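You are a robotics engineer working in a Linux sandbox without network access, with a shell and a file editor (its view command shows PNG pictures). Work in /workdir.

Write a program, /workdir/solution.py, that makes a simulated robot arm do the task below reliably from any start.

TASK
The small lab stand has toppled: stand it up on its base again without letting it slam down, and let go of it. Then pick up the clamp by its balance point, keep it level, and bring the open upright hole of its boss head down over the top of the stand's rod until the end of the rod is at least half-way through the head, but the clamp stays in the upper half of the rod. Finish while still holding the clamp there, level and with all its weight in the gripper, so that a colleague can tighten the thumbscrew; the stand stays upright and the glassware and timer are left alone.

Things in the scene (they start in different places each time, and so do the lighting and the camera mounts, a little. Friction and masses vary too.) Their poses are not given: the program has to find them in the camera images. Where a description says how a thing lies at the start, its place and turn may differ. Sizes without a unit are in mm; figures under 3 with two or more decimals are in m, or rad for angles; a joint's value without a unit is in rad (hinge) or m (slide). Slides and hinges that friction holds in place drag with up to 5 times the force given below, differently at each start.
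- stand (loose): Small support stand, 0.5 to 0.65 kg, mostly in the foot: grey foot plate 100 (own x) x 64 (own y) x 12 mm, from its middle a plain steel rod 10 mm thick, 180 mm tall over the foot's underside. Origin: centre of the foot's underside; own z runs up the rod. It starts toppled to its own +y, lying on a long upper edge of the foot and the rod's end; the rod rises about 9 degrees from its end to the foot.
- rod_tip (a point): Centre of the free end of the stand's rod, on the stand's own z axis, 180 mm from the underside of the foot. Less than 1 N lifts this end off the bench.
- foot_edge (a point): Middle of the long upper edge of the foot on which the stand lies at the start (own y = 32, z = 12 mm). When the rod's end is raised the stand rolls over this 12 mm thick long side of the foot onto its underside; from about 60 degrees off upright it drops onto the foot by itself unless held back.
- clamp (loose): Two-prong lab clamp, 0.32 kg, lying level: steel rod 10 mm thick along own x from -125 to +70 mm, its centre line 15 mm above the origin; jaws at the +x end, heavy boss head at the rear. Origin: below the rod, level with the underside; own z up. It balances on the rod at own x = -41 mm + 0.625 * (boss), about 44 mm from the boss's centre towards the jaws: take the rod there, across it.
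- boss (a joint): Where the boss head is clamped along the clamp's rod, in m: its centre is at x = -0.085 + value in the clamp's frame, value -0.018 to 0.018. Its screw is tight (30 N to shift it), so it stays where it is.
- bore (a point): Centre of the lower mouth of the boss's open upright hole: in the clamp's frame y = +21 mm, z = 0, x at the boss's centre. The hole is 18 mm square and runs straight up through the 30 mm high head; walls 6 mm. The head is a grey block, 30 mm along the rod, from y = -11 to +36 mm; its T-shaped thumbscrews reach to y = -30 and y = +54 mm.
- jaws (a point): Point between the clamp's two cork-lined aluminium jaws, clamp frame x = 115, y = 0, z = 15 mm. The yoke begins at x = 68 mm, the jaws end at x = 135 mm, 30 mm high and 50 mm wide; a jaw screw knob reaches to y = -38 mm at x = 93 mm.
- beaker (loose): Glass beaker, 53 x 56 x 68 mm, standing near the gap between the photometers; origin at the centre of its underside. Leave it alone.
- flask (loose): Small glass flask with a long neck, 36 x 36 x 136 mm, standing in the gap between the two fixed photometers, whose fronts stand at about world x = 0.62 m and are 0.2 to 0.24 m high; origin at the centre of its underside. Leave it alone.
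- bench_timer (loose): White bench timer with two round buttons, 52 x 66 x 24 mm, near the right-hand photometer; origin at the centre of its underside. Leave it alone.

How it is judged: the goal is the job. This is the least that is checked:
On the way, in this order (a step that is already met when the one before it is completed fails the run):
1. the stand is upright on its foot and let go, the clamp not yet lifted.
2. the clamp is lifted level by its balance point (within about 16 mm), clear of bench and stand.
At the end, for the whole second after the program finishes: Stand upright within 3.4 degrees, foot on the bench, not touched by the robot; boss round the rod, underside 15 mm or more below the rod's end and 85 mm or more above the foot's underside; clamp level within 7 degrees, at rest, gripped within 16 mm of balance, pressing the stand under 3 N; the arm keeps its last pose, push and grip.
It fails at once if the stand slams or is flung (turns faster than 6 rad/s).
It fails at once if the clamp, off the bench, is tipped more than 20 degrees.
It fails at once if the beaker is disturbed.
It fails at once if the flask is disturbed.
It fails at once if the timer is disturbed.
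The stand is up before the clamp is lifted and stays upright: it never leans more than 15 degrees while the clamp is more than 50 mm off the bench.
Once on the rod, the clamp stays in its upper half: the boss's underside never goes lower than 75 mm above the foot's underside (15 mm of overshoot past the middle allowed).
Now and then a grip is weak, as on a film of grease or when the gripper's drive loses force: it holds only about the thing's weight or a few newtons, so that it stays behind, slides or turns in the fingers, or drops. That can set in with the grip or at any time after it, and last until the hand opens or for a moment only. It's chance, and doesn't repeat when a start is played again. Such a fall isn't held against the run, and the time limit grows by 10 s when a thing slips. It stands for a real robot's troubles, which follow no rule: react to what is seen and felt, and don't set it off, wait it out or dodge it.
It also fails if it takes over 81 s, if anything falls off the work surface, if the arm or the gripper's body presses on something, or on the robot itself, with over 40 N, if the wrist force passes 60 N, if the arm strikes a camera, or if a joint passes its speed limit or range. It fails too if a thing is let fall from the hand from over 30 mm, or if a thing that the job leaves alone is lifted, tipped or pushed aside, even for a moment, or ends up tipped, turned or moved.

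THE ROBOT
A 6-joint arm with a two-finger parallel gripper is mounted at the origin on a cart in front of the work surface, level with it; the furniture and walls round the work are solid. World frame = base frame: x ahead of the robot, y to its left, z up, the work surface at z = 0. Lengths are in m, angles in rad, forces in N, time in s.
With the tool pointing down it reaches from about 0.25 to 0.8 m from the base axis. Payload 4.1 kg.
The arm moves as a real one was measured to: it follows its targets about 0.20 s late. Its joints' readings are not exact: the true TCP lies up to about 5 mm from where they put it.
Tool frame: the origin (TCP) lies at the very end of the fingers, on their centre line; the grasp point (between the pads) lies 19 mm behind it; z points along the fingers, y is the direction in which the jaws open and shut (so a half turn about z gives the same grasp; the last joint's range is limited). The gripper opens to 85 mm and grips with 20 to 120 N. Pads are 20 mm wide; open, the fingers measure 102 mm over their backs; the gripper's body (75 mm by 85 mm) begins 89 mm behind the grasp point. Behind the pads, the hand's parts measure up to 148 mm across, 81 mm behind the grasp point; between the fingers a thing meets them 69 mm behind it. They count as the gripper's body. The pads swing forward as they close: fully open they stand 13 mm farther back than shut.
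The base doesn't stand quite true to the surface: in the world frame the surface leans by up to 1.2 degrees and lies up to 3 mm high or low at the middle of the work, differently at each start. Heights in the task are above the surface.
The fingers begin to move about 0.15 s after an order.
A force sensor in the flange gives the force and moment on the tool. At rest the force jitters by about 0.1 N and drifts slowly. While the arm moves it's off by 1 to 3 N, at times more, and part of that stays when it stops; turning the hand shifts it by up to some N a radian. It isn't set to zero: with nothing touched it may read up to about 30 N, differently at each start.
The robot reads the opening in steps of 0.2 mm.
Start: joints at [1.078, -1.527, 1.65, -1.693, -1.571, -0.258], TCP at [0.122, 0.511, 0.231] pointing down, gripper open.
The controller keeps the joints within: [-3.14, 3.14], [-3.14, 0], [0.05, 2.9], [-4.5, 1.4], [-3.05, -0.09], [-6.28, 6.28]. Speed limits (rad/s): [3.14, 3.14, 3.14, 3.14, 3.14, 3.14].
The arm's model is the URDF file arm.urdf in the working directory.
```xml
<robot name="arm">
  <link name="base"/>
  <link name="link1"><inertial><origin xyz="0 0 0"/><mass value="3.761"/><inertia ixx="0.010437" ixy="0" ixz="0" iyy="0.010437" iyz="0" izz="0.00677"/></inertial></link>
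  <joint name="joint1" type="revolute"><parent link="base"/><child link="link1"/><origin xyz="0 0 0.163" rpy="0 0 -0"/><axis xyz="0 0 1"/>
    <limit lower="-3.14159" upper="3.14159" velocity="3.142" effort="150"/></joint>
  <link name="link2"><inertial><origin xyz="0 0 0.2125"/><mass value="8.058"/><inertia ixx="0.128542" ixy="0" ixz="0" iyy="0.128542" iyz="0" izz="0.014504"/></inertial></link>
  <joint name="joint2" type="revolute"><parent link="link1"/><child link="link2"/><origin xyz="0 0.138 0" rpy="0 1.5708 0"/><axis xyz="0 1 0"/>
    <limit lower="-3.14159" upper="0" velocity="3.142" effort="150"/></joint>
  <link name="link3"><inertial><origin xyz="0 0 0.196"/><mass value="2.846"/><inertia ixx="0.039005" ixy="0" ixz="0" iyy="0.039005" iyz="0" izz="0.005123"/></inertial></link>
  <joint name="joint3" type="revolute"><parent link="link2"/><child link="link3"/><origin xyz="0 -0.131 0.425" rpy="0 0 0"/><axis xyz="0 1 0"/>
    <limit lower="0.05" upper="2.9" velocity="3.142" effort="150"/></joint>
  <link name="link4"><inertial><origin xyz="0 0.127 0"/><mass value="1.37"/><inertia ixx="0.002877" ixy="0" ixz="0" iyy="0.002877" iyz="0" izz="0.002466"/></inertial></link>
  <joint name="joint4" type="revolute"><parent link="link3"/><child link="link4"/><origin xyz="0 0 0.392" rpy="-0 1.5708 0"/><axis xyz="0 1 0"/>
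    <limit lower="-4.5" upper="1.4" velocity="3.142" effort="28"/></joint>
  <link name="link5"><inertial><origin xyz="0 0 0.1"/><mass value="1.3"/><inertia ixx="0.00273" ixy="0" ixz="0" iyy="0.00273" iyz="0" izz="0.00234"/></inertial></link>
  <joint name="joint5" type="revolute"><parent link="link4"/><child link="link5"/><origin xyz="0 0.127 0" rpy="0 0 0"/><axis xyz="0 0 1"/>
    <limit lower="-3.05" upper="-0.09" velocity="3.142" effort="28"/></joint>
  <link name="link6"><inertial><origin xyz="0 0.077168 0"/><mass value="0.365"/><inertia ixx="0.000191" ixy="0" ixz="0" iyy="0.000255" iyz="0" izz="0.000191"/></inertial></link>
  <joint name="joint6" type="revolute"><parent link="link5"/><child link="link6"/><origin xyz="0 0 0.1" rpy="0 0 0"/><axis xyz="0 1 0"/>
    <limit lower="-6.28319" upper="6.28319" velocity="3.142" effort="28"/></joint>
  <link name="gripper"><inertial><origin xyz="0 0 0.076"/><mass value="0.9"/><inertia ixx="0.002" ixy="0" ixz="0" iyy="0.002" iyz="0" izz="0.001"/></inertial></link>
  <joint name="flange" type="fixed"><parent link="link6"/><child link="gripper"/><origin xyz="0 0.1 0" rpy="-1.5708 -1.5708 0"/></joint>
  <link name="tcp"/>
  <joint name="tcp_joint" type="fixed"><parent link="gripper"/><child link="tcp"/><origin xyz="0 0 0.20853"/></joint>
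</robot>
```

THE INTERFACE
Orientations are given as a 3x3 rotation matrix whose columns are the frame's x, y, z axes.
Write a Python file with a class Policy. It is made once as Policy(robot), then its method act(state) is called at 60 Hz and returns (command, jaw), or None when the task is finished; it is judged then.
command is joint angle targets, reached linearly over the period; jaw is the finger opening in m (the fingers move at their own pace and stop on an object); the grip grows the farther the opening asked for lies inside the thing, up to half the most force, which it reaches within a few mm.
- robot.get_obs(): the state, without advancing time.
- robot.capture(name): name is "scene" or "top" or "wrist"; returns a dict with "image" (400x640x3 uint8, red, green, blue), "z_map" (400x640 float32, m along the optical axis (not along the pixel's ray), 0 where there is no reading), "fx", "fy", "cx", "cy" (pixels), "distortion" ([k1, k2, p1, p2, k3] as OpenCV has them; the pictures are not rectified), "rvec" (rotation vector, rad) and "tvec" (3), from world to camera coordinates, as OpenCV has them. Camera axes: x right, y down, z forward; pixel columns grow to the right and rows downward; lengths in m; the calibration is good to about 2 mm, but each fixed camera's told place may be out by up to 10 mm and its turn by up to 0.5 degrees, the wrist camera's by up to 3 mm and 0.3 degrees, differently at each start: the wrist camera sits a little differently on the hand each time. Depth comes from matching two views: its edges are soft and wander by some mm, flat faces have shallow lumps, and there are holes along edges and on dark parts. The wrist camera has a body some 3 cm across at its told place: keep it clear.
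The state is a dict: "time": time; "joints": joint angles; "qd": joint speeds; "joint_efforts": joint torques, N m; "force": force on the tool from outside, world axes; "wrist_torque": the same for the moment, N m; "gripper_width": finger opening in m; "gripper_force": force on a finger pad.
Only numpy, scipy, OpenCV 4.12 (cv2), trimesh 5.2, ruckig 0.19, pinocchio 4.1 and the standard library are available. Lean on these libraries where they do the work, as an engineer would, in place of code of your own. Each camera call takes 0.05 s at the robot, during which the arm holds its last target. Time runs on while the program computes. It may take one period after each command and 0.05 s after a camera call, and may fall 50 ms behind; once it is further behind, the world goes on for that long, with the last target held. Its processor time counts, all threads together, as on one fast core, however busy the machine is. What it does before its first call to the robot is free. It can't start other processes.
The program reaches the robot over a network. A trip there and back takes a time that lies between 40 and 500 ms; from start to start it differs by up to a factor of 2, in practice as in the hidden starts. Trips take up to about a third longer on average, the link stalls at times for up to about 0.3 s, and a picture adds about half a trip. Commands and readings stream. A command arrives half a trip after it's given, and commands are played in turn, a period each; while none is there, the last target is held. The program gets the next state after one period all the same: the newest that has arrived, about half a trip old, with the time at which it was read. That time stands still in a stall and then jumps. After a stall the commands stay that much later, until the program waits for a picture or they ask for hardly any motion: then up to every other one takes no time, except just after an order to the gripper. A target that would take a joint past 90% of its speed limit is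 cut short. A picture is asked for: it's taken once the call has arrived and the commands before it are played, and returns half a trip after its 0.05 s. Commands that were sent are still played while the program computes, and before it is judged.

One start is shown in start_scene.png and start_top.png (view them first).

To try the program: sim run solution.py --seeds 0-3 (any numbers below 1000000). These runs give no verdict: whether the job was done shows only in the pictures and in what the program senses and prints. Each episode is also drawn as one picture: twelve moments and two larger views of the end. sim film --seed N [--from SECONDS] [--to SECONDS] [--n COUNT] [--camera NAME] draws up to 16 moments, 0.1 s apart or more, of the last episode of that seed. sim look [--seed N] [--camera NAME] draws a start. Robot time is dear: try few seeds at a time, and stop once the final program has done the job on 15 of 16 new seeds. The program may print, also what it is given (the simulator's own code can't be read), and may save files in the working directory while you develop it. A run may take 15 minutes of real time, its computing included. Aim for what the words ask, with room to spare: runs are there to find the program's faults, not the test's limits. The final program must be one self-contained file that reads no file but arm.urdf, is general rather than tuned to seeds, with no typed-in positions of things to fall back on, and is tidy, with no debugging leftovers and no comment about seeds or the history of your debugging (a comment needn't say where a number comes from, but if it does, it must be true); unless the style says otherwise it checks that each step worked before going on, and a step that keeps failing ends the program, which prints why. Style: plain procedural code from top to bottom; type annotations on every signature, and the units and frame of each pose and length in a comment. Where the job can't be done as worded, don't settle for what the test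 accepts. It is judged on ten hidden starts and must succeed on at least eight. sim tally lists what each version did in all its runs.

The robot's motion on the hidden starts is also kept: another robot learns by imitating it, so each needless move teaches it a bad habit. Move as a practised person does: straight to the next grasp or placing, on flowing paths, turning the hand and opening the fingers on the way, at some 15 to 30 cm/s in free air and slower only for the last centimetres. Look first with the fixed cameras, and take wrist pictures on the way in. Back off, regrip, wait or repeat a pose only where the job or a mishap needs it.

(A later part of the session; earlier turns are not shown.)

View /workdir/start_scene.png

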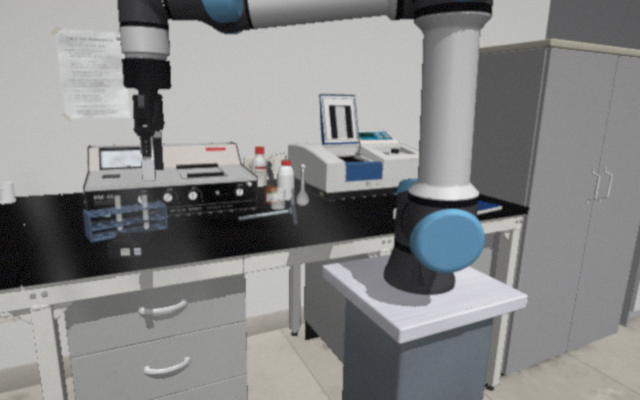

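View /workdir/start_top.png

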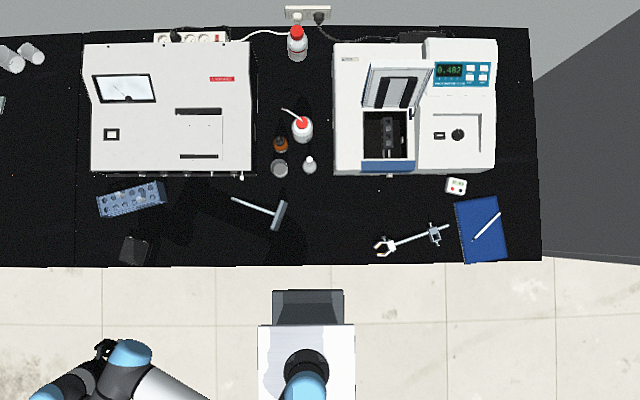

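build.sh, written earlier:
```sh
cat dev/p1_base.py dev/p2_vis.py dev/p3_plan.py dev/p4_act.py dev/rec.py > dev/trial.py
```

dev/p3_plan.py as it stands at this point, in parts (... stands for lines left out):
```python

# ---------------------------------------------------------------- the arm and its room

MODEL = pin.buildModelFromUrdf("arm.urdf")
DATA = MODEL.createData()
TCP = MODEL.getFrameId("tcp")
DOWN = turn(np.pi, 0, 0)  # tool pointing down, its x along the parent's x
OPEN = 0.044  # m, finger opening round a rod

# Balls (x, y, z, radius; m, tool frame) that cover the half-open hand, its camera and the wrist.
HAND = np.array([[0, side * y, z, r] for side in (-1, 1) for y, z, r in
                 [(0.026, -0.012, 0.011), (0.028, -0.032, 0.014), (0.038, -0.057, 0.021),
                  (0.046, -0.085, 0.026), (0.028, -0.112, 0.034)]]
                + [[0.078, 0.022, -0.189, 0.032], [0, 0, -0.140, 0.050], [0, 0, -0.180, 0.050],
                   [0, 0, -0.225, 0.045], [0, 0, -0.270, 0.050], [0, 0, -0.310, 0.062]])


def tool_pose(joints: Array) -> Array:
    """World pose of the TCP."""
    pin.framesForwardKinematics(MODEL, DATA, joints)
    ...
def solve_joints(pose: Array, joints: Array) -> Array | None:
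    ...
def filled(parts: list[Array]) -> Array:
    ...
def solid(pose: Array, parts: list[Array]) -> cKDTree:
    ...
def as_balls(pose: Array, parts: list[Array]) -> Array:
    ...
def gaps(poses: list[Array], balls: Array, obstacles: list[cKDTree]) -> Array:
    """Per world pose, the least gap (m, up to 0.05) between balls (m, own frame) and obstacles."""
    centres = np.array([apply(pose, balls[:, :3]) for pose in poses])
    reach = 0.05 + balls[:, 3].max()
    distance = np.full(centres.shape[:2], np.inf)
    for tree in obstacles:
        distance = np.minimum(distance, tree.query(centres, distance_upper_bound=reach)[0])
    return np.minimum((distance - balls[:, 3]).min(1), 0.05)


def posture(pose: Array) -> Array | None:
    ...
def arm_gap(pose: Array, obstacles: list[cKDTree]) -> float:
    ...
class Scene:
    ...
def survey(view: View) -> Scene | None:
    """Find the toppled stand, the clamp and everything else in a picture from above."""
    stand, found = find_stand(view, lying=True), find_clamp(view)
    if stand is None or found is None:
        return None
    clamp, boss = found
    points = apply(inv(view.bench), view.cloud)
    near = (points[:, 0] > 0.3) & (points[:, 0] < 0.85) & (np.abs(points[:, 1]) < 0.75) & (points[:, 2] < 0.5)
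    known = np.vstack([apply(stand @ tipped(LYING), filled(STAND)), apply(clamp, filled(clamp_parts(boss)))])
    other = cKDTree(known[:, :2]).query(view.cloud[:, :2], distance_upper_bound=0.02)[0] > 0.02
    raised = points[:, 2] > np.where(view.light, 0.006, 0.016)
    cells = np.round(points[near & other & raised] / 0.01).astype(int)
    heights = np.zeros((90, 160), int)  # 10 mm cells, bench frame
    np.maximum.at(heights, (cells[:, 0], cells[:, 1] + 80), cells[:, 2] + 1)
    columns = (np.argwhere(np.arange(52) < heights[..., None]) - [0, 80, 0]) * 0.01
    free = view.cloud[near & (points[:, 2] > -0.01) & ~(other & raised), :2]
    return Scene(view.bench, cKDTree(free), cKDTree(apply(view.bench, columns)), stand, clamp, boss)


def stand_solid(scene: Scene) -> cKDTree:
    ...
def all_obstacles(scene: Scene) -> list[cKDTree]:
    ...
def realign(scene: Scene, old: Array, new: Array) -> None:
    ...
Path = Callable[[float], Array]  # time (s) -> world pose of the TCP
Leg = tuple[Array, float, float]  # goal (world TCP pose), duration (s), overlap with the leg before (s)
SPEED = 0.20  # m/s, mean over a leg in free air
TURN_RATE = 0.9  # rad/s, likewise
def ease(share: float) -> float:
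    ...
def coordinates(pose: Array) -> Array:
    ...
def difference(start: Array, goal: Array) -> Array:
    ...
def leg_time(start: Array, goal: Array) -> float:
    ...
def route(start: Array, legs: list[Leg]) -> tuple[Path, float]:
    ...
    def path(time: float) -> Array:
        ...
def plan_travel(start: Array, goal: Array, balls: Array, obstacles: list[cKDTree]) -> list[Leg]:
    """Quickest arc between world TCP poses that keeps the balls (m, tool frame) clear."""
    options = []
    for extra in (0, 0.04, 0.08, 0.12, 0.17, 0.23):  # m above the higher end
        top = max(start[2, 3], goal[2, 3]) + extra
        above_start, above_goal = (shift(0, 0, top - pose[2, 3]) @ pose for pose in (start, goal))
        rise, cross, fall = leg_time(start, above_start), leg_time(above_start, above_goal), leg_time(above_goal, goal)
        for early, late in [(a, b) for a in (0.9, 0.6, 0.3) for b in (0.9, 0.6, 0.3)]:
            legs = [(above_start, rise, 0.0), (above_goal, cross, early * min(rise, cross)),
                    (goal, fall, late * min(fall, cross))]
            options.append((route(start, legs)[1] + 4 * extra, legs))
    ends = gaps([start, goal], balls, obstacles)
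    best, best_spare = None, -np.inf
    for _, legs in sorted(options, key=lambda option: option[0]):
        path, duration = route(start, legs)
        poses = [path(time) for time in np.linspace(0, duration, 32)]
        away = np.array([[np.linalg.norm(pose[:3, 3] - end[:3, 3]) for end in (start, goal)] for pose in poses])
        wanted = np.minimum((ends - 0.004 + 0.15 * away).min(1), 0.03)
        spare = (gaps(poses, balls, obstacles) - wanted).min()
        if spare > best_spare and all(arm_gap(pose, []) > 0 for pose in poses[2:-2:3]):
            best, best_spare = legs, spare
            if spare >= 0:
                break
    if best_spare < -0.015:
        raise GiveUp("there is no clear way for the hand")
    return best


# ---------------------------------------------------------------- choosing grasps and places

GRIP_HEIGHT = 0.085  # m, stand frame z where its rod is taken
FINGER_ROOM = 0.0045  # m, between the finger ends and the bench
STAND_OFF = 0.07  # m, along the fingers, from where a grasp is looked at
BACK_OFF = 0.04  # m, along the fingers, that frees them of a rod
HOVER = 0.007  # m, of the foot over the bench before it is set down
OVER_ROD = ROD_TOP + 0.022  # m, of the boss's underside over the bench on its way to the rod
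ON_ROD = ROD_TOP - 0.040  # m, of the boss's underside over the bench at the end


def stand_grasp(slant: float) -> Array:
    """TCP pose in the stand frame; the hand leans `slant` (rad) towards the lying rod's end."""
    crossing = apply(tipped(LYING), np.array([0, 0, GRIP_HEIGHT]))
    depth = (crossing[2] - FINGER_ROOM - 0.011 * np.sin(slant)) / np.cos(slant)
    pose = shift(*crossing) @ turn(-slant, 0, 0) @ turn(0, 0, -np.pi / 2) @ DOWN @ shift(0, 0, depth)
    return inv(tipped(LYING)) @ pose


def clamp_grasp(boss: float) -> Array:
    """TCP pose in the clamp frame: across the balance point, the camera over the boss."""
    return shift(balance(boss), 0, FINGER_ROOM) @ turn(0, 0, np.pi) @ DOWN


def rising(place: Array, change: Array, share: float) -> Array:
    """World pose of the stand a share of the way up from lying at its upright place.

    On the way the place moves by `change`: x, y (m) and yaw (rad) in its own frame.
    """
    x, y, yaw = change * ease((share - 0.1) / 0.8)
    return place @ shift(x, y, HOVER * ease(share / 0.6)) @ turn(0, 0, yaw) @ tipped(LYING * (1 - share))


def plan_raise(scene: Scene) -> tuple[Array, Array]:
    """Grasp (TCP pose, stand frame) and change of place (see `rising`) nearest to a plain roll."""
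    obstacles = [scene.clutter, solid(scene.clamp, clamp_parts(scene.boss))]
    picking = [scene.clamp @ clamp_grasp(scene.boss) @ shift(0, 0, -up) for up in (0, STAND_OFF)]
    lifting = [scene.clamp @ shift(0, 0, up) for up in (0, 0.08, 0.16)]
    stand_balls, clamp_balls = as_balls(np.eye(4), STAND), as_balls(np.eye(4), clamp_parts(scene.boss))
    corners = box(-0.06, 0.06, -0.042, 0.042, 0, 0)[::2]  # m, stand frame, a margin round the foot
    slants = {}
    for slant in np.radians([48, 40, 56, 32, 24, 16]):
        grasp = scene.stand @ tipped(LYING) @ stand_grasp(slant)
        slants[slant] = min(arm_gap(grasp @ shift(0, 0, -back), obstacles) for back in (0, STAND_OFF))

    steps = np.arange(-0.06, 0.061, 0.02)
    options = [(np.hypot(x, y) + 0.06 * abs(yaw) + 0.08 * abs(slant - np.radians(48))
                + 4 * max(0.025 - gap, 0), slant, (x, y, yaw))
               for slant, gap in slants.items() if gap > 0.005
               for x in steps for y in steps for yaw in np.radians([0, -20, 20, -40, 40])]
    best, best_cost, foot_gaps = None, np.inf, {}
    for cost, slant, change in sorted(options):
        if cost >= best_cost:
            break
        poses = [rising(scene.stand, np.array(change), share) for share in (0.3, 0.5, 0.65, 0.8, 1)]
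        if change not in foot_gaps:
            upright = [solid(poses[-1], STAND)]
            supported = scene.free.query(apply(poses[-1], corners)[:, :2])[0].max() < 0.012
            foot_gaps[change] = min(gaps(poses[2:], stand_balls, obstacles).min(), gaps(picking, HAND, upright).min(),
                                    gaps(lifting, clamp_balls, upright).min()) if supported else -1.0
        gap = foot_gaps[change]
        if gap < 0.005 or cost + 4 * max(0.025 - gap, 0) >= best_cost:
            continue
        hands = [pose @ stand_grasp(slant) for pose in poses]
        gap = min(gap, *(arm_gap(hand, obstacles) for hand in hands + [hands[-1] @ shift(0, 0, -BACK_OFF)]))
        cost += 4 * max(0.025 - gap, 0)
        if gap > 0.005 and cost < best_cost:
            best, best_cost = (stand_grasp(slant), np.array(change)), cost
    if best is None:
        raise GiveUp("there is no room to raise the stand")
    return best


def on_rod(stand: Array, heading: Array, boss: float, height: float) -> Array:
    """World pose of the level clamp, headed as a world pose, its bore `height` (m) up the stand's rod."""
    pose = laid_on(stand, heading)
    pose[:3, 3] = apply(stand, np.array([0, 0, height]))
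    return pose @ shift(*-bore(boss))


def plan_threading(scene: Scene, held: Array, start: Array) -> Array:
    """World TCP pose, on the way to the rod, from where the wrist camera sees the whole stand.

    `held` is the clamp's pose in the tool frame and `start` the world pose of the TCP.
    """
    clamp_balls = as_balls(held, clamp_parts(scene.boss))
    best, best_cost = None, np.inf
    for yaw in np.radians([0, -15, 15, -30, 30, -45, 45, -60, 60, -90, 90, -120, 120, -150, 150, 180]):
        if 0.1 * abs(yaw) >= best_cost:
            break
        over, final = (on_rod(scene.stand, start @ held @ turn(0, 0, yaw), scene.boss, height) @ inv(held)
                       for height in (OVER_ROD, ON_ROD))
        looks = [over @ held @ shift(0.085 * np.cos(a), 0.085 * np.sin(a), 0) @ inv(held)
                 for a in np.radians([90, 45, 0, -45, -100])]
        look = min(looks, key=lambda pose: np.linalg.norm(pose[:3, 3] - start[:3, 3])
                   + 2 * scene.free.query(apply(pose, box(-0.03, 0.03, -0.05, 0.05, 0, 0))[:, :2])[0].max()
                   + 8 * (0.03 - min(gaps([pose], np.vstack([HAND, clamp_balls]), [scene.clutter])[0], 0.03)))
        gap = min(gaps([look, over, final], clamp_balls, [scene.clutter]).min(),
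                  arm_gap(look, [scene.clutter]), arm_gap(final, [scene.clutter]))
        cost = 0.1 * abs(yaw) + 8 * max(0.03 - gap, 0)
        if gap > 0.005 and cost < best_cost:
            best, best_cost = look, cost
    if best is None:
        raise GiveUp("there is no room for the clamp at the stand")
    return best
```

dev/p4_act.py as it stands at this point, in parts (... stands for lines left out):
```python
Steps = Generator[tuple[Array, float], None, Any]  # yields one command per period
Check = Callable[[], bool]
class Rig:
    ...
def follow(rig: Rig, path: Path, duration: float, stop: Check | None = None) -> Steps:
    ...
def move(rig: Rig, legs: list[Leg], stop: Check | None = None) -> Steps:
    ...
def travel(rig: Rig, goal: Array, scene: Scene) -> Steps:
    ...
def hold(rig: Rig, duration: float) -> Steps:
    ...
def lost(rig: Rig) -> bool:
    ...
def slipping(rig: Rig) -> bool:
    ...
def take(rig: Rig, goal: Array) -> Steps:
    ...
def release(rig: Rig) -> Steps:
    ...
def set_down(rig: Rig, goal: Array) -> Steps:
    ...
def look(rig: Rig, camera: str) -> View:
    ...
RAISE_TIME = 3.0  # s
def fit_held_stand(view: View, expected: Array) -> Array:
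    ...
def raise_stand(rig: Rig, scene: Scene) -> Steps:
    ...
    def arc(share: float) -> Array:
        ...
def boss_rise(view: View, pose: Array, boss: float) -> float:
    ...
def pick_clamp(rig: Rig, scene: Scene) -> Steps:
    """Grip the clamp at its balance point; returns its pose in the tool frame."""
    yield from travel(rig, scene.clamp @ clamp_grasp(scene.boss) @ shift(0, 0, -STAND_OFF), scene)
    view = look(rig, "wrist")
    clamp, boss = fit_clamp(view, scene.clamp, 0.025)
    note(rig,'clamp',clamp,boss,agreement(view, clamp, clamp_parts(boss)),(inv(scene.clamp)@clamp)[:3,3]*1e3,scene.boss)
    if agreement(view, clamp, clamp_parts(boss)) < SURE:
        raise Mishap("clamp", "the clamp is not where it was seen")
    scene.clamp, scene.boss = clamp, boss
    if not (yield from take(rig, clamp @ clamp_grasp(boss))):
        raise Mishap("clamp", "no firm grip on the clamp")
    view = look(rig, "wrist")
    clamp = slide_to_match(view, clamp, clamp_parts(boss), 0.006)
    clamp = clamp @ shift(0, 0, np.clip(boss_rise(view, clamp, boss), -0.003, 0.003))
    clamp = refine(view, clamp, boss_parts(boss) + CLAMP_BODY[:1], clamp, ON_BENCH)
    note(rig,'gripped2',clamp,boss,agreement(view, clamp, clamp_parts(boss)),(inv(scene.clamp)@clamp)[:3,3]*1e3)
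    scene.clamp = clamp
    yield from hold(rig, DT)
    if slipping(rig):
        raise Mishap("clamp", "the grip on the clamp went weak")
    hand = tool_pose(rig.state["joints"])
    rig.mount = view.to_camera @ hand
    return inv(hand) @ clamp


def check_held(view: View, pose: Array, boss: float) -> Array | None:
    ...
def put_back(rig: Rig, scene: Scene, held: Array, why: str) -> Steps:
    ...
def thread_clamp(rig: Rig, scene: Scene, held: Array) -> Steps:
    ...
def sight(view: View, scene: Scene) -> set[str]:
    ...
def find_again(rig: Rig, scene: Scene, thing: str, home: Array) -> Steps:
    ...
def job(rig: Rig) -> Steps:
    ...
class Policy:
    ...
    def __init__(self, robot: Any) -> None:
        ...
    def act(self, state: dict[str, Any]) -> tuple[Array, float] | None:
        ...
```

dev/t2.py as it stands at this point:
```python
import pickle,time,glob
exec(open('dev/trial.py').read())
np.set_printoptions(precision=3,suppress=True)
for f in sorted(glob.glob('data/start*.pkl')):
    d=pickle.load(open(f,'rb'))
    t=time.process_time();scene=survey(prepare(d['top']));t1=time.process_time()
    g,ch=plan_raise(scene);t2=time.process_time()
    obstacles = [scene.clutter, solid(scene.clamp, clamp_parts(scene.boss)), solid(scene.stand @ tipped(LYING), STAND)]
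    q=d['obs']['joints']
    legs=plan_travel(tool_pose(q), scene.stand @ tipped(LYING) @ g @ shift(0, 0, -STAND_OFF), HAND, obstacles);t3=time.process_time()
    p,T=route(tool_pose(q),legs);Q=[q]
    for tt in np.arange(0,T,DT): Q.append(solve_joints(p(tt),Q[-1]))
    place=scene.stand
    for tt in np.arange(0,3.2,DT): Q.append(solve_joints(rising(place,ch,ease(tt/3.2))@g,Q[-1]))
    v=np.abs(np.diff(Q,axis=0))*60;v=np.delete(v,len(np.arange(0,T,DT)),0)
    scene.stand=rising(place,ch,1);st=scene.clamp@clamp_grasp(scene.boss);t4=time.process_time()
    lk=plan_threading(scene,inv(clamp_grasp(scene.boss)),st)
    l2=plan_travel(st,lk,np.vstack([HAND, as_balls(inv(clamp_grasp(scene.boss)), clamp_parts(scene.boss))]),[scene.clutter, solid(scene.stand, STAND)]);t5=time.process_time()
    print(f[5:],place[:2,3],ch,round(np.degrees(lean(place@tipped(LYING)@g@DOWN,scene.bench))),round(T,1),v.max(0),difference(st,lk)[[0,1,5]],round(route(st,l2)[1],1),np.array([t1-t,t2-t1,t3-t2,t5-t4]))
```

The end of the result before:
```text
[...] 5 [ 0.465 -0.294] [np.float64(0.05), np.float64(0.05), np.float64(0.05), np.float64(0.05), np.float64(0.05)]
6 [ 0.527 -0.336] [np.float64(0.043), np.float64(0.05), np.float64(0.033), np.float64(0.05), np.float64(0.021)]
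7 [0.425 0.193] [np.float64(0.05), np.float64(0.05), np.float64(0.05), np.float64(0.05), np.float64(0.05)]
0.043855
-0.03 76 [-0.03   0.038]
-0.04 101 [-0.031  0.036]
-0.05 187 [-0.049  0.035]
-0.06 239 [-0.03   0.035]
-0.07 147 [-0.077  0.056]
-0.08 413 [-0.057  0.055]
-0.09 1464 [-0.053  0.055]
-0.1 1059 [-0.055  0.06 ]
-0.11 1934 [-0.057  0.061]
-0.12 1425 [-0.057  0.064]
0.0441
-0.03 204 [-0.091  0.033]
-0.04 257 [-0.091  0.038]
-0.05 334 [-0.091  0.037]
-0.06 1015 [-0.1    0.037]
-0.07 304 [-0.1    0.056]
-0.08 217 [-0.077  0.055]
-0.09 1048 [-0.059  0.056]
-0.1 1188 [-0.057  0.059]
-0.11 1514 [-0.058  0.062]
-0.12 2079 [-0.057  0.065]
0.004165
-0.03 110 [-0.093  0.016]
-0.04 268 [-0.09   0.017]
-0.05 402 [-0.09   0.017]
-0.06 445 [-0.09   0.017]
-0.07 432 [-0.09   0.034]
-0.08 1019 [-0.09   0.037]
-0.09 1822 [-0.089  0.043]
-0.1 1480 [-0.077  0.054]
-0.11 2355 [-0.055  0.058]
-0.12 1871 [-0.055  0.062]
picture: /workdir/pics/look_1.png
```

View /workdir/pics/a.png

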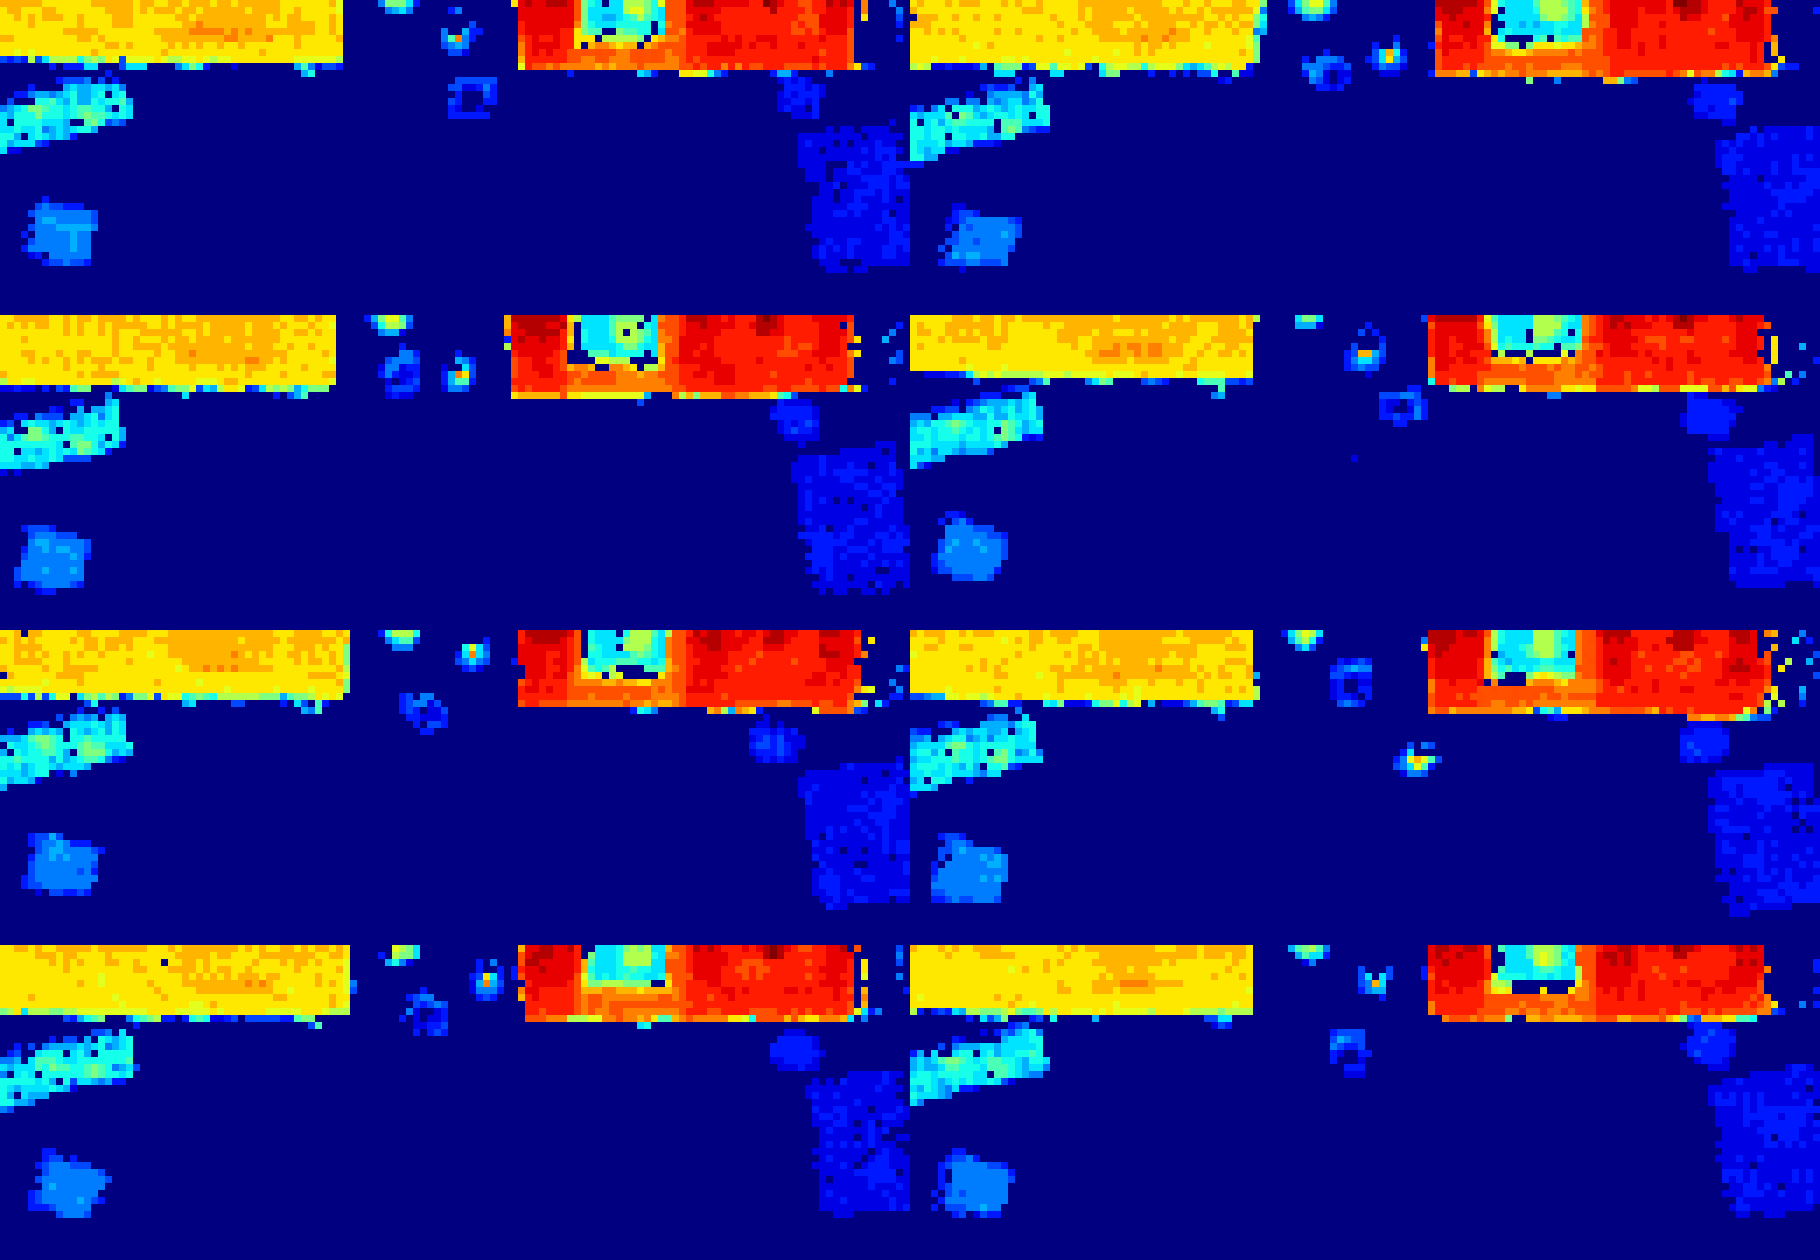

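```bash
cd /workdir; cat > dev/ed.py <<'E'
def sub(f,pairs):
    s=open(f).read()
    for a,b in pairs:
        assert a in s,(f,a)
        s=s.replace(a,b)
    open(f,'w').write(s)
def between(f,a,b,new):
    s=open(f).read();i=s.index(a);j=s.index(b,i)
    open(f,'w').write(s[:i]+new+s[j:])
E
python - <<'E'
exec(open('dev/ed.py').read())
f='dev/p3_plan.py'
sub(f,[('OPEN = 0.044','OPEN = 0.028'),
('''# Balls (x, y, z, radius; m, tool frame) that cover the half-open hand''','''CAMERA = np.array([0.078, 0.022, -0.189])  # m, tool frame

# Balls (x, y, z, radius; m, tool frame) that cover the hand at that opening'''),
('''[(0.026, -0.012, 0.011), (0.028, -0.032, 0.014), (0.038, -0.057, 0.021),
                  (0.046, -0.085, 0.026), (0.028, -0.112, 0.034)]]''','''[(0.016, -0.012, 0.011), (0.018, -0.032, 0.013), (0.022, -0.055, 0.018),
                  (0.034, -0.080, 0.022), (0.040, -0.110, 0.028)]]'''),
('[0.078, 0.022, -0.189, 0.032]','[*CAMERA, 0.032]'),
('''    heights = np.zeros((90, 160), int)''','''    heights = np.zeros((90, 160), np.uint8)'''),
('''cells[:, 2] + 1)
''','''cells[:, 2] + 1)
    # Depth smooths thin things such as knobs and glass rims down, so all but the flattest are enlarged.
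    heights = np.maximum(heights, cv2.dilate(np.where(heights > 4, heights + 2, 0), np.ones((3, 3), np.uint8)))
'''),
('np.arange(52)','np.arange(54)'),
('''    picking = [scene.clamp @ clamp_grasp(scene.boss) @ shift(0, 0, -up) for up in (0, STAND_OFF)]''',
'''    pick = scene.clamp @ plan_pick(scene, [scene.clutter])
    picking = [pick, pick @ shift(0, 0, -STAND_OFF)]'''),
('def rising','''def plan_pick(scene: Scene, obstacles: list[cKDTree]) -> Array:
    """TCP pose in the clamp frame: the most upright grasp that leaves room round the hand."""
    best, best_cost = None, np.inf
    for roll, slant in [(r, s) for s in (0, 0.2, 0.35, -0.2) for r in (0, 0.14, -0.14, 0.26, -0.26)]:
        cost = 0.04 * abs(roll) + 0.08 * abs(slant)
        if cost < best_cost:
            grasp = clamp_grasp(scene.boss, roll, slant)
            gap = min(arm_gap(scene.clamp @ grasp @ shift(0, 0, -back), obstacles) for back in (0, 0.035, STAND_OFF))
            cost += 2 * max(0.018 - gap, 0)
            if gap > -0.005 and cost < best_cost:
                best, best_cost = grasp, cost
    if best is None:
        raise GiveUp("there is no room to grip the clamp")
    return best


def rising'''),
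('0.025 - gap','0.018 - gap'),
('0.03 - gap','0.025 - gap'),
("if gap > 0.005\n","if gap > 0\n"),("if gap < 0.005 or","if gap < 0.005 or"),("if gap > 0.005 and cost","if gap > 0 and cost"),
("(ends - 0.004 + 0.15 * away).min(1), 0.03)","(ends - 0.005 + 0.1 * away).min(1), 0.025)"),
])
between(f,'def clamp_grasp','def plan_pick','''def clamp_grasp(boss: float, roll: float, slant: float) -> Array:
    """TCP pose in the clamp frame, across the balance point with the camera on the boss's side.

    The hand leans by `roll` (rad) about the clamp's rod and by `slant` (rad) towards its jaws.
    """
    dip = (OPEN / 2 + 0.0085) * abs(np.sin(roll)) + 0.011 * abs(np.sin(slant))  # m, of a finger's corner
    depth = max(CLAMP_AXIS - FINGER_ROOM - max(dip - 0.003, 0), 0.006) / (np.cos(roll) * np.cos(slant))
    return (shift(balance(boss), 0, CLAMP_AXIS) @ turn(roll, 0, 0) @ turn(0, slant, 0)
            @ turn(0, 0, np.pi) @ DOWN @ shift(0, 0, depth))


''')
s=open(f).read();s=s[:s.index('def plan_threading')]+'''def viewing_cost(scene: Scene, hand: Array, clamp: cKDTree) -> float:
    """Penalty (m) for a world TCP pose from which the held clamp (tool frame) and the stand show badly."""
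    targets = apply(inv(hand) @ scene.stand, np.array([[0, 0, 0], [0, 0, ROD_TOP]]))
    sight_lines = np.linspace(CAMERA, targets, 30).reshape(-1, 3)
    hidden = max(0.025 - clamp.query(sight_lines)[0].min(), 0)
    backdrop = apply(hand, box(-0.03, 0.03, -0.05, 0.05, OVER_ROD, OVER_ROD))
    return 8 * hidden + 2 * scene.free.query(backdrop[:, :2])[0].max()


def plan_threading(scene: Scene, held: Array, start: Array) -> Array:
    """World TCP pose, on the way to the rod, from where the wrist camera sees the stand beside the boss.

    `held` is the clamp's pose in the tool frame and `start` the world pose of the TCP.
    """
    clamp, balls = solid(held, clamp_parts(scene.boss)), as_balls(held, clamp_parts(scene.boss))
    best, best_cost = None, np.inf
    for yaw in np.radians([0, -15, 15, -30, 30, -45, 45, -60, 60, -90, 90, -120, 120, -150, 150, 180]):
        if 0.15 * abs(yaw) >= best_cost:
            break
        over, final = (on_rod(scene.stand, start @ held @ turn(0, 0, yaw), scene.boss, height) @ inv(held)
                       for height in (OVER_ROD, ON_ROD))
        gap = min(gaps([over, final], balls, [scene.clutter]).min(), arm_gap(final, [scene.clutter]))
        if gap <= 0:
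            continue
        for bearing in np.radians([100, 70, 35, 0, -35, -70, -100]):
            viewpoint = over @ held @ shift(0.085 * np.cos(bearing), 0.085 * np.sin(bearing), 0) @ inv(held)
            least = min(gap, gaps([viewpoint], balls, [scene.clutter])[0], arm_gap(viewpoint, [scene.clutter]))
            detour = 0.085 + np.linalg.norm((viewpoint - start)[:3, 3]) - np.linalg.norm((over - start)[:3, 3])
            cost = 0.15 * abs(yaw) + 8 * max(0.025 - least, 0) + detour + viewing_cost(scene, viewpoint, clamp)
            if least > 0 and cost < best_cost:
                best, best_cost = viewpoint, cost
    if best is None:
        raise GiveUp("there is no room for the clamp at the stand")
    return best
''';open(f,'w').write(s)
sub('dev/p4_act.py',[('> 0.024:','> 0.020:'),
('''    yield from travel(rig, scene.clamp @ clamp_grasp(scene.boss) @ shift(0, 0, -STAND_OFF), scene)''',
'''    grasp = plan_pick(scene, [scene.clutter, stand_solid(scene)])
    yield from travel(rig, scene.clamp @ grasp @ shift(0, 0, -STAND_OFF), scene)'''),
('''    scene.clamp, scene.boss = clamp, boss
    if not (yield from take(rig, clamp @ clamp_grasp(boss))):''','''    grasp = shift(balance(boss) - balance(scene.boss), 0, 0) @ grasp
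    scene.clamp, scene.boss = clamp, boss
    if not (yield from take(rig, clamp @ grasp)):'''),
("[:3,3]*1e3,scene.boss)\n    if agree","[:3,3]*1e3,scene.boss,np.degrees(lean(grasp@DOWN,np.eye(4))))\n    if agree"),
])
sub('dev/t2.py',[("st=scene.clamp@clamp_grasp(scene.boss)","scene.lying=False;cg=plan_pick(scene,[scene.clutter,stand_solid(scene)]);st=scene.clamp@cg;t5=time.process_time();l3=plan_travel(scene.stand@g@shift(0,0,-.04),st@shift(0,0,-.07),HAND,all_obstacles(scene));print('   pick',round(np.degrees(lean(cg@DOWN,np.eye(4)))),round(arm_gap(st,[scene.clutter]),3),round(time.process_time()-t5,2),round(route(scene.stand@g,l3)[1],1),'raise gap',round(min(arm_gap(rising(place,ch,k)@g,obstacles[:2]) for k in np.linspace(0,1,9)),3))"),("clamp_grasp(scene.boss)","cg")])
E
sh dev/build.sh; python dev/t2.py
```

```text
   pick 0 0.05 0.04 1.5 raise gap 0.025
start0.pkl [0.422 0.062] [0.    0.    0.349] 48 3.3 [0.78  0.762 0.939 1.165 0.842 1.59 ] [0.033 0.291 0.   ] 1.9 [0.807 0.112 0.038 0.159]
   pick 0 0.049 0.35 5.0 raise gap 0.028
start1.pkl [ 0.46  -0.345] [0. 0. 0.] 40 4.4 [0.697 0.642 0.618 0.933 0.819 0.802] [-0.005 -0.356  0.   ] 3.7 [0.749 0.079 0.033 1.277]
   pick 15 0.025 0.36 3.7 raise gap 0.029
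start2.pkl [ 0.469 -0.372] [0. 0. 0.] 56 4.3 [1.073 1.24  0.999 1.767 0.712 0.631] [-0.086 -0.439  0.   ] 2.7 [0.667 0.127 0.03  0.071]
   pick 8 0.016 0.04 1.7 raise gap 0.024
start3.pkl [0.434 0.031] [0. 0. 0.] 40 3.5 [0.822 0.71  0.952 0.971 0.886 1.454] [-0.039  0.302  0.   ] 2.9 [0.844 0.096 0.031 1.773]
   pick 0 0.05 0.4 3.8 raise gap 0.024
start4.pkl [ 0.532 -0.4  ] [-0.02  0.02  0.  ] 48 4.7 [0.749 0.697 0.765 1.    0.787 0.709] [ 0.12  -0.365  0.524] 2.4 [0.796 0.158 0.029 0.138]
   pick 0 0.05 0.04 2.6 raise gap 0.019
start5.pkl [0.462 0.176] [0. 0. 0.] 32 2.9 [0.635 0.646 0.618 0.732 0.831 1.515] [0.12  0.506 0.   ] 4.6 [0.841 0.099 0.027 2.491]
   pick 0 0.037 0.03 2.6 raise gap 0.016
start6.pkl [0.522 0.141] [0. 0. 0.] 16 3.1 [0.551 0.486 0.635 1.321 0.856 1.427] [0.069 0.596 0.262] 4.6 [0.606 0.056 0.031 1.366]
   pick 0 0.05 0.56 3.8 raise gap 0.024
start7.pkl [ 0.503 -0.143] [0. 0. 0.] 32 3.6 [0.585 0.541 0.467 0.881 0.822 0.957] [ 0.074 -0.209 -0.   ] 1.6 [0.58  0.054 0.025 0.112]
```

```bash
cd /workdir; python - <<'E'
exec(open('dev/ed.py').read())
f='dev/p3_plan.py'
sub(f,[("(ends - 0.005 + 0.1 * away).min(1), 0.025)","(ends - 0.005 + 0.1 * away).min(1), 0.02)"),("ROD_TOP + 0.022","ROD_TOP + 0.028"),
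("(0, 0.04, 0.08, 0.12, 0.17, 0.23)","(0, 0.03, 0.07, 0.12, 0.18)"),("route(start, legs)[1] + 4 * extra","route(start, legs)[1] + 2 * extra"),
("up to 0.05) between","up to 0.035) between"),("reach = 0.05 + balls","reach = 0.035 + balls"),(".min(1), 0.05)",".min(1), 0.035)")])
open('dev/t2.py','a').write('''    for s_,l in((tool_pose(q),legs),(scene.stand@g@shift(0,0,-.04),l3),(st,l2)): print('      ',round(l[0][0][2,3],3),[(round(a,1),round(b,1)) for _,a,b in l].__repr__().replace('np.float64',''),end='')
    print()
''')
E
sh dev/build.sh; python dev/t2.py
```

```text
   pick 0 0.035 0.02 1.5 raise gap 0.025
start0.pkl [0.422 0.062] [0.    0.    0.349] 48 3.3 [0.78  0.762 0.939 1.165 0.842 1.59 ] [0.033 0.291 0.   ] 1.9 [0.492 0.097 0.03  0.069]
       0.231 [((0.3), 0.0), ((3.1), (0.3)), ((1.1), (1.0))]       0.117 [((0.3), 0.0), ((1.4), (0.3)), ((0.5), (0.4))]       0.228 [((1.4), 0.0), ((1.8), (1.3)), ((0.3), (0.3))]
   pick 0 0.035 0.17 3.4 raise gap 0.028
start1.pkl [ 0.46  -0.345] [0. 0. 0.] 40 4.4 [0.697 0.642 0.618 0.933 0.819 0.802] [-0.005 -0.356  0.   ] 3.7 [0.522 0.063 0.032 1.021]
       0.231 [((0.3), 0.0), ((4.2), (0.3)), ((1.1), (1.0))]       0.29 [((1.2), 0.0), ((2.8), (0.7)), ((1.4), (1.2))]       0.294 [((1.7), 0.0), ((2.1), (0.5)), ((0.7), (0.2))]
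   pick 15 0.025 0.44 3.7 raise gap 0.029
start2.pkl [ 0.469 -0.372] [0. 0. 0.] 56 4.3 [1.073 1.24  0.999 1.767 0.712 0.631] [-0.036 -0.447  0.   ] 2.7 [0.816 0.136 0.03  0.091]
       0.231 [((0.3), 0.0), ((4.2), (0.3)), ((1.2), (1.1))]       0.227 [((0.9), 0.0), ((3.3), (0.5)), ((1.1), (1.0))]       0.216 [((1.4), 0.0), ((2.5), (1.2)), ((0.3), (0.3))]
   pick 8 0.016 0.03 1.7 raise gap 0.024
start3.pkl [0.434 0.031] [0. 0. 0.] 40 3.5 [0.822 0.71  0.952 0.971 0.886 1.454] [-0.039  0.302  0.   ] 2.0 [0.84  0.096 0.033 0.133]
       0.231 [((0.3), 0.0), ((3.3), (0.3)), ((1.1), (1.0))]       0.115 [((0.3), 0.0), ((1.6), (0.3)), ((0.5), (0.4))]       0.229 [((1.4), 0.0), ((1.8), (1.3)), ((0.3), (0.3))]
   pick 0 0.035 0.19 3.6 raise gap 0.024
start4.pkl [ 0.532 -0.4  ] [-0.02  0.02  0.  ] 48 4.7 [0.749 0.697 0.765 1.    0.787 0.709] [ 0.12  -0.365  0.524] 2.4 [0.49  0.136 0.015 0.062]
       0.231 [((0.3), 0.0), ((4.6), (0.3)), ((1.2), (1.1))]       0.217 [((0.9), 0.0), ((2.8), (0.5)), ((1.0), (0.6))]       0.208 [((1.3), 0.0), ((2.2), (1.2)), ((0.3), (0.3))]
   pick 0 0.035 0.02 2.6 raise gap 0.019
start5.pkl [0.462 0.176] [0. 0. 0.] 32 2.9 [0.635 0.646 0.618 0.732 0.831 1.515] [ 0.12   0.506 -0.   ] 3.5 [0.543 0.057 0.03  0.257]
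       0.231 [((0.3), 0.0), ((2.7), (0.3)), ((1.1), (1.0))]       0.099 [((0.3), 0.0), ((2.5), (0.3)), ((0.4), (0.4))]       0.213 [((1.4), 0.0), ((2.9), (0.8)), ((0.3), (0.3))]
   pick 0 0.035 0.02 2.6 raise gap 0.016
start6.pkl [0.522 0.141] [0. 0. 0.] 16 3.1 [0.551 0.486 0.635 1.321 0.856 1.427] [0.069 0.596 0.262] 3.5 [0.556 0.061 0.027 0.082]
       0.231 [((0.3), 0.0), ((3.0), (0.3)), ((1.0), (0.9))]       0.108 [((0.3), 0.0), ((2.6), (0.3)), ((0.4), (0.4))]       0.231 [((1.4), 0.0), ((3.3), (1.2)), ((0.3), (0.3))]
   pick 0 0.035 0.17 2.9 raise gap 0.024
start7.pkl [ 0.503 -0.143] [0. 0. 0.] 32 3.6 [0.585 0.541 0.467 0.881 0.822 0.957] [ 0.074 -0.209  0.   ] 1.6 [0.492 0.049 0.03  0.043]
       0.231 [((0.3), 0.0), ((3.4), (0.3)), ((1.1), (1.0))]       0.223 [((0.9), 0.0), ((2.2), (0.3)), ((1.0), (0.9))]       0.222 [((1.4), 0.0), ((1.4), (1.2)), ((0.3), (0.3))]
```

```bash
cd /workdir; python - <<'E'
exec(open('dev/ed.py').read())
sub('dev/p3_plan.py',[("np.linalg.norm(pose[:3, 3] - end[:3, 3]) for end","np.linalg.norm(pose[:2, 3] - end[:2, 3]) for end")])
E
sh dev/build.sh; python dev/t2.py | grep -A1 start1;  sim run dev/trial.py --seeds 1,3,4,5,6,7
```

```text
start1.pkl [ 0.46  -0.345] [0. 0. 0.] 40 4.4 [0.697 0.642 0.618 0.933 0.819 0.802] [-0.005 -0.356  0.   ] 2.7 [0.778 0.062 0.028 0.46 ]
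       0.231 [((0.3), 0.0), ((4.2), (0.3)), ((1.1), (1.0))]       0.23 [((0.9), 0.0), ((2.8), (0.5)), ((1.1), (0.9))]       0.224 [((1.4), 0.0), ((2.1), (0.8)), ((0.3), (0.3))]
seed 1: ran (27.62 s, 0.53 s of it while the program computed)
  peaks (forces smoothed over 0.04 s; joint_speed as a share of its limit): {'wrist_N': 5.54, 'joint_speed': 0.53}
  printed:
    4.64 stand 0.867 [ 3.113 -8.635  4.049] [0. 0. 0.] 55.781
    Mishap at 6.4 s: the grip on the stand went weak.
    8.39 stand 0.844 [ 0.054  0.03  -0.22 ] [ 0.     0.    -0.349] 47.772
    13.00 raised 0.846 [ 0.976  0.02  -1.324] 2.09 [-0.442 -0.34 ]
    14.48 down True -0.594
    14.80 upright 0.903
    19.03 clamp -0.017 0.847 [-5.474  2.975 -0.588] -0.017 14.897
    20.52 gripped2 -0.017 0.626 [-0.418 -1.33  -0.17 ]
    23.69 rod 0.978 [-0.634  3.123 -1.384] held 0.128 [ 0.015 -0.062  0.011] 0.521
    26.27 end -0.736 [ 0.157 -0.601  0.377] [-0.178 -0.123 20.453] 0.487
    Done: the clamp is held on the upright stand's rod.
    saved data/run8351875264.pkl
seed 3: ran (23.18 s, 0.33 s of it while the program computed)
  peaks (forces smoothed over 0.04 s; joint_speed as a share of its limit): {'wrist_N': 8.96, 'joint_speed': 0.35}
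  printed:
    4.66 stand 0.906 [ -4.84    8.98  -11.952] [0. 0. 0.] 39.343
    9.27 raised 0.857 [-0.878 -1.17  -0.097] 5.065 [-0.167 -0.238]
    10.44 down True 0.186
    10.76 upright 0.866
    14.52 clamp -0.018 0.782 [ 3.208 -0.451  4.328] -0.013 0.0
    16.02 gripped2 -0.018 0.592 [-0.185  0.707  0.58 ]
    19.24 rod 0.982 [-1.029  1.176 -1.673] held -0.276 [ 0.199  0.115 -0.258] 0.564
    21.83 end 0.092 [ 0.262 -0.433  0.614] [-0.137 -0.19  19.903] 0.35
    Done: the clamp is held on the upright stand's rod.
    saved data/run8335427336.pkl
seed 4: ran (22.14 s, 0.41 s of it while the program computed)
  peaks (forces smoothed over 0.04 s; joint_speed as a share of its limit): {'wrist_N': 7.67, 'joint_speed': 0.48}
  printed:
    3.22 stand 0.893 [ 3.159 -8.633  1.837] [0. 0. 0.] 31.961
    8.03 raised 0.854 [-1.118 -1.657  0.77 ] 5.595 [-0.212 -0.067]
    9.13 down True 0.669
    9.48 upright 0.724
    12.47 clamp -0.003 0.839 [11.473 -1.62  -0.022] -0.0 0.0
    14.04 gripped2 -0.003 0.654 [-0.454  1.111  0.671]
    18.14 rod 0.997 [-1.998 -3.246 -3.147] held -0.004 [-0.033  0.033  0.114] 0.547
    20.77 end 0.22 [-0.002  0.613  0.425] [ 0.073 -0.207 20.069] 0.322
    Done: the clamp is held on the upright stand's rod.
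    saved data/run8336008517.pkl
seed 5: ran (26.82 s, 0.61 s of it while the program computed)
  peaks (forces smoothed over 0.04 s; joint_speed as a share of its limit): {'wrist_N': 11.89, 'joint_speed': 0.41}
  printed:
    5.02 stand 0.735 [-1.928 -1.004  2.793] [-0.02  0.02  0.  ] 47.646
    Mishap at 6.8 s: the grip on the stand went weak.
    8.68 stand 0.742 [-0.    -0.029 -0.028] [-0.04  0.02  0.  ] 47.634
    13.30 raised 0.703 [-1.711 -1.212  0.412] 9.072 [ 0.029 -0.182]
    14.40 down True 0.482
    14.73 upright 0.845
    18.43 clamp 0.014 0.746 [-0.116  2.876 -0.524] 0.017 0.0
    19.98 gripped2 0.014 0.638 [-0.065  1.262  0.312]
    22.83 rod 0.997 [-0.942 -1.075 -0.233] held -0.233 [ 0.077  0.139 -0.229] 0.574
    25.43 end -0.316 [ 0.383 -0.673  0.405] [-0.254 -0.091 20.005] 0.375
    Done: the clamp is held on the upright stand's rod.
    saved data/run8347261414.pkl
seed 6: ran (35.67 s, 0.73 s of it while the program computed)
  peaks (forces smoothed over 0.04 s; joint_speed as a share of its limit): {'wrist_N': 9.14, 'joint_speed': 0.6}
  printed:
    3.34 stand 0.905 [ -3.781   3.962 -11.579] [0. 0. 0.] 15.729
    8.15 raised 0.367 [-0.051 13.9    1.693] 7.894 [ 0.535 10.184]
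    Mishap at 11.3 s: the stand turned in the fingers.
    13.28 stand 0.863 [ 0.129  0.072 -0.006] [0. 0. 0.] 15.733
    18.09 raised 0.684 [-1.714 -1.829 -0.318] 6.184 [ 0.118 -0.365]
    19.42 down True 0.146
    19.75 upright 0.582
    Mishap at 19.8 s: the stand did not stay upright.
    26.16 clamp -0.017 0.787 [ 4.979  0.949 -1.035] -0.014 0.0
    27.71 gripped2 -0.017 0.627 [-0.622  1.578  0.797]
    31.71 rod 0.996 [0.149 1.952 0.637] held -0.294 [ 0.119 -0.081 -0.331] 0.55
    34.31 end 0.266 [0.521 0.381 0.903] [-0.226 -0.026 20.069] 0.177
    Done: the clamp is held on the upright stand's rod.
    saved data/run8430089625.pkl
seed 7: ran (20.97 s, 0.28 s of it while the program computed)
  peaks (forces smoothed over 0.04 s; joint_speed as a share of its limit): {'wrist_N': 10.55, 'joint_speed': 0.37}
  printed:
    3.87 stand 0.844 [-7.057  0.039 -4.68 ] [0. 0. 0.] 31.762
    8.59 raised 0.839 [-0.19  -1.859  0.177] 4.524 [-0.459 -0.343]
    9.74 down True 0.377
    10.07 upright 0.733
    13.33 clamp -0.005 0.764 [ 4.034 -2.682  1.563] -0.001 0.0
    14.99 gripped2 -0.005 0.625 [-0.489  0.195  0.426]
    17.04 rod 0.996 [-1.741  0.805 -2.629] held -0.06 [-0.009 -0.035 -0.005] 0.588
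    19.62 end 0.552 [ 0.158 -0.02   0.356] [-1.3000e-02 -1.8600e-01  1.9992e+01] 0.246
    Done: the clamp is held on the upright stand's rod.
    saved data/run8388729881.pkl
seed 1 drawn, picture: /workdir/pics/film_19_1.png
seed 3 drawn, picture: /workdir/pics/film_19_3.png
seed 4 drawn, picture: /workdir/pics/film_19_4.png
seed 5 drawn, picture: /workdir/pics/film_19_5.png
seed 6 drawn, picture: /workdir/pics/film_19_6.png
seed 7 drawn, picture: /workdir/pics/film_19_7.png
6 run
```

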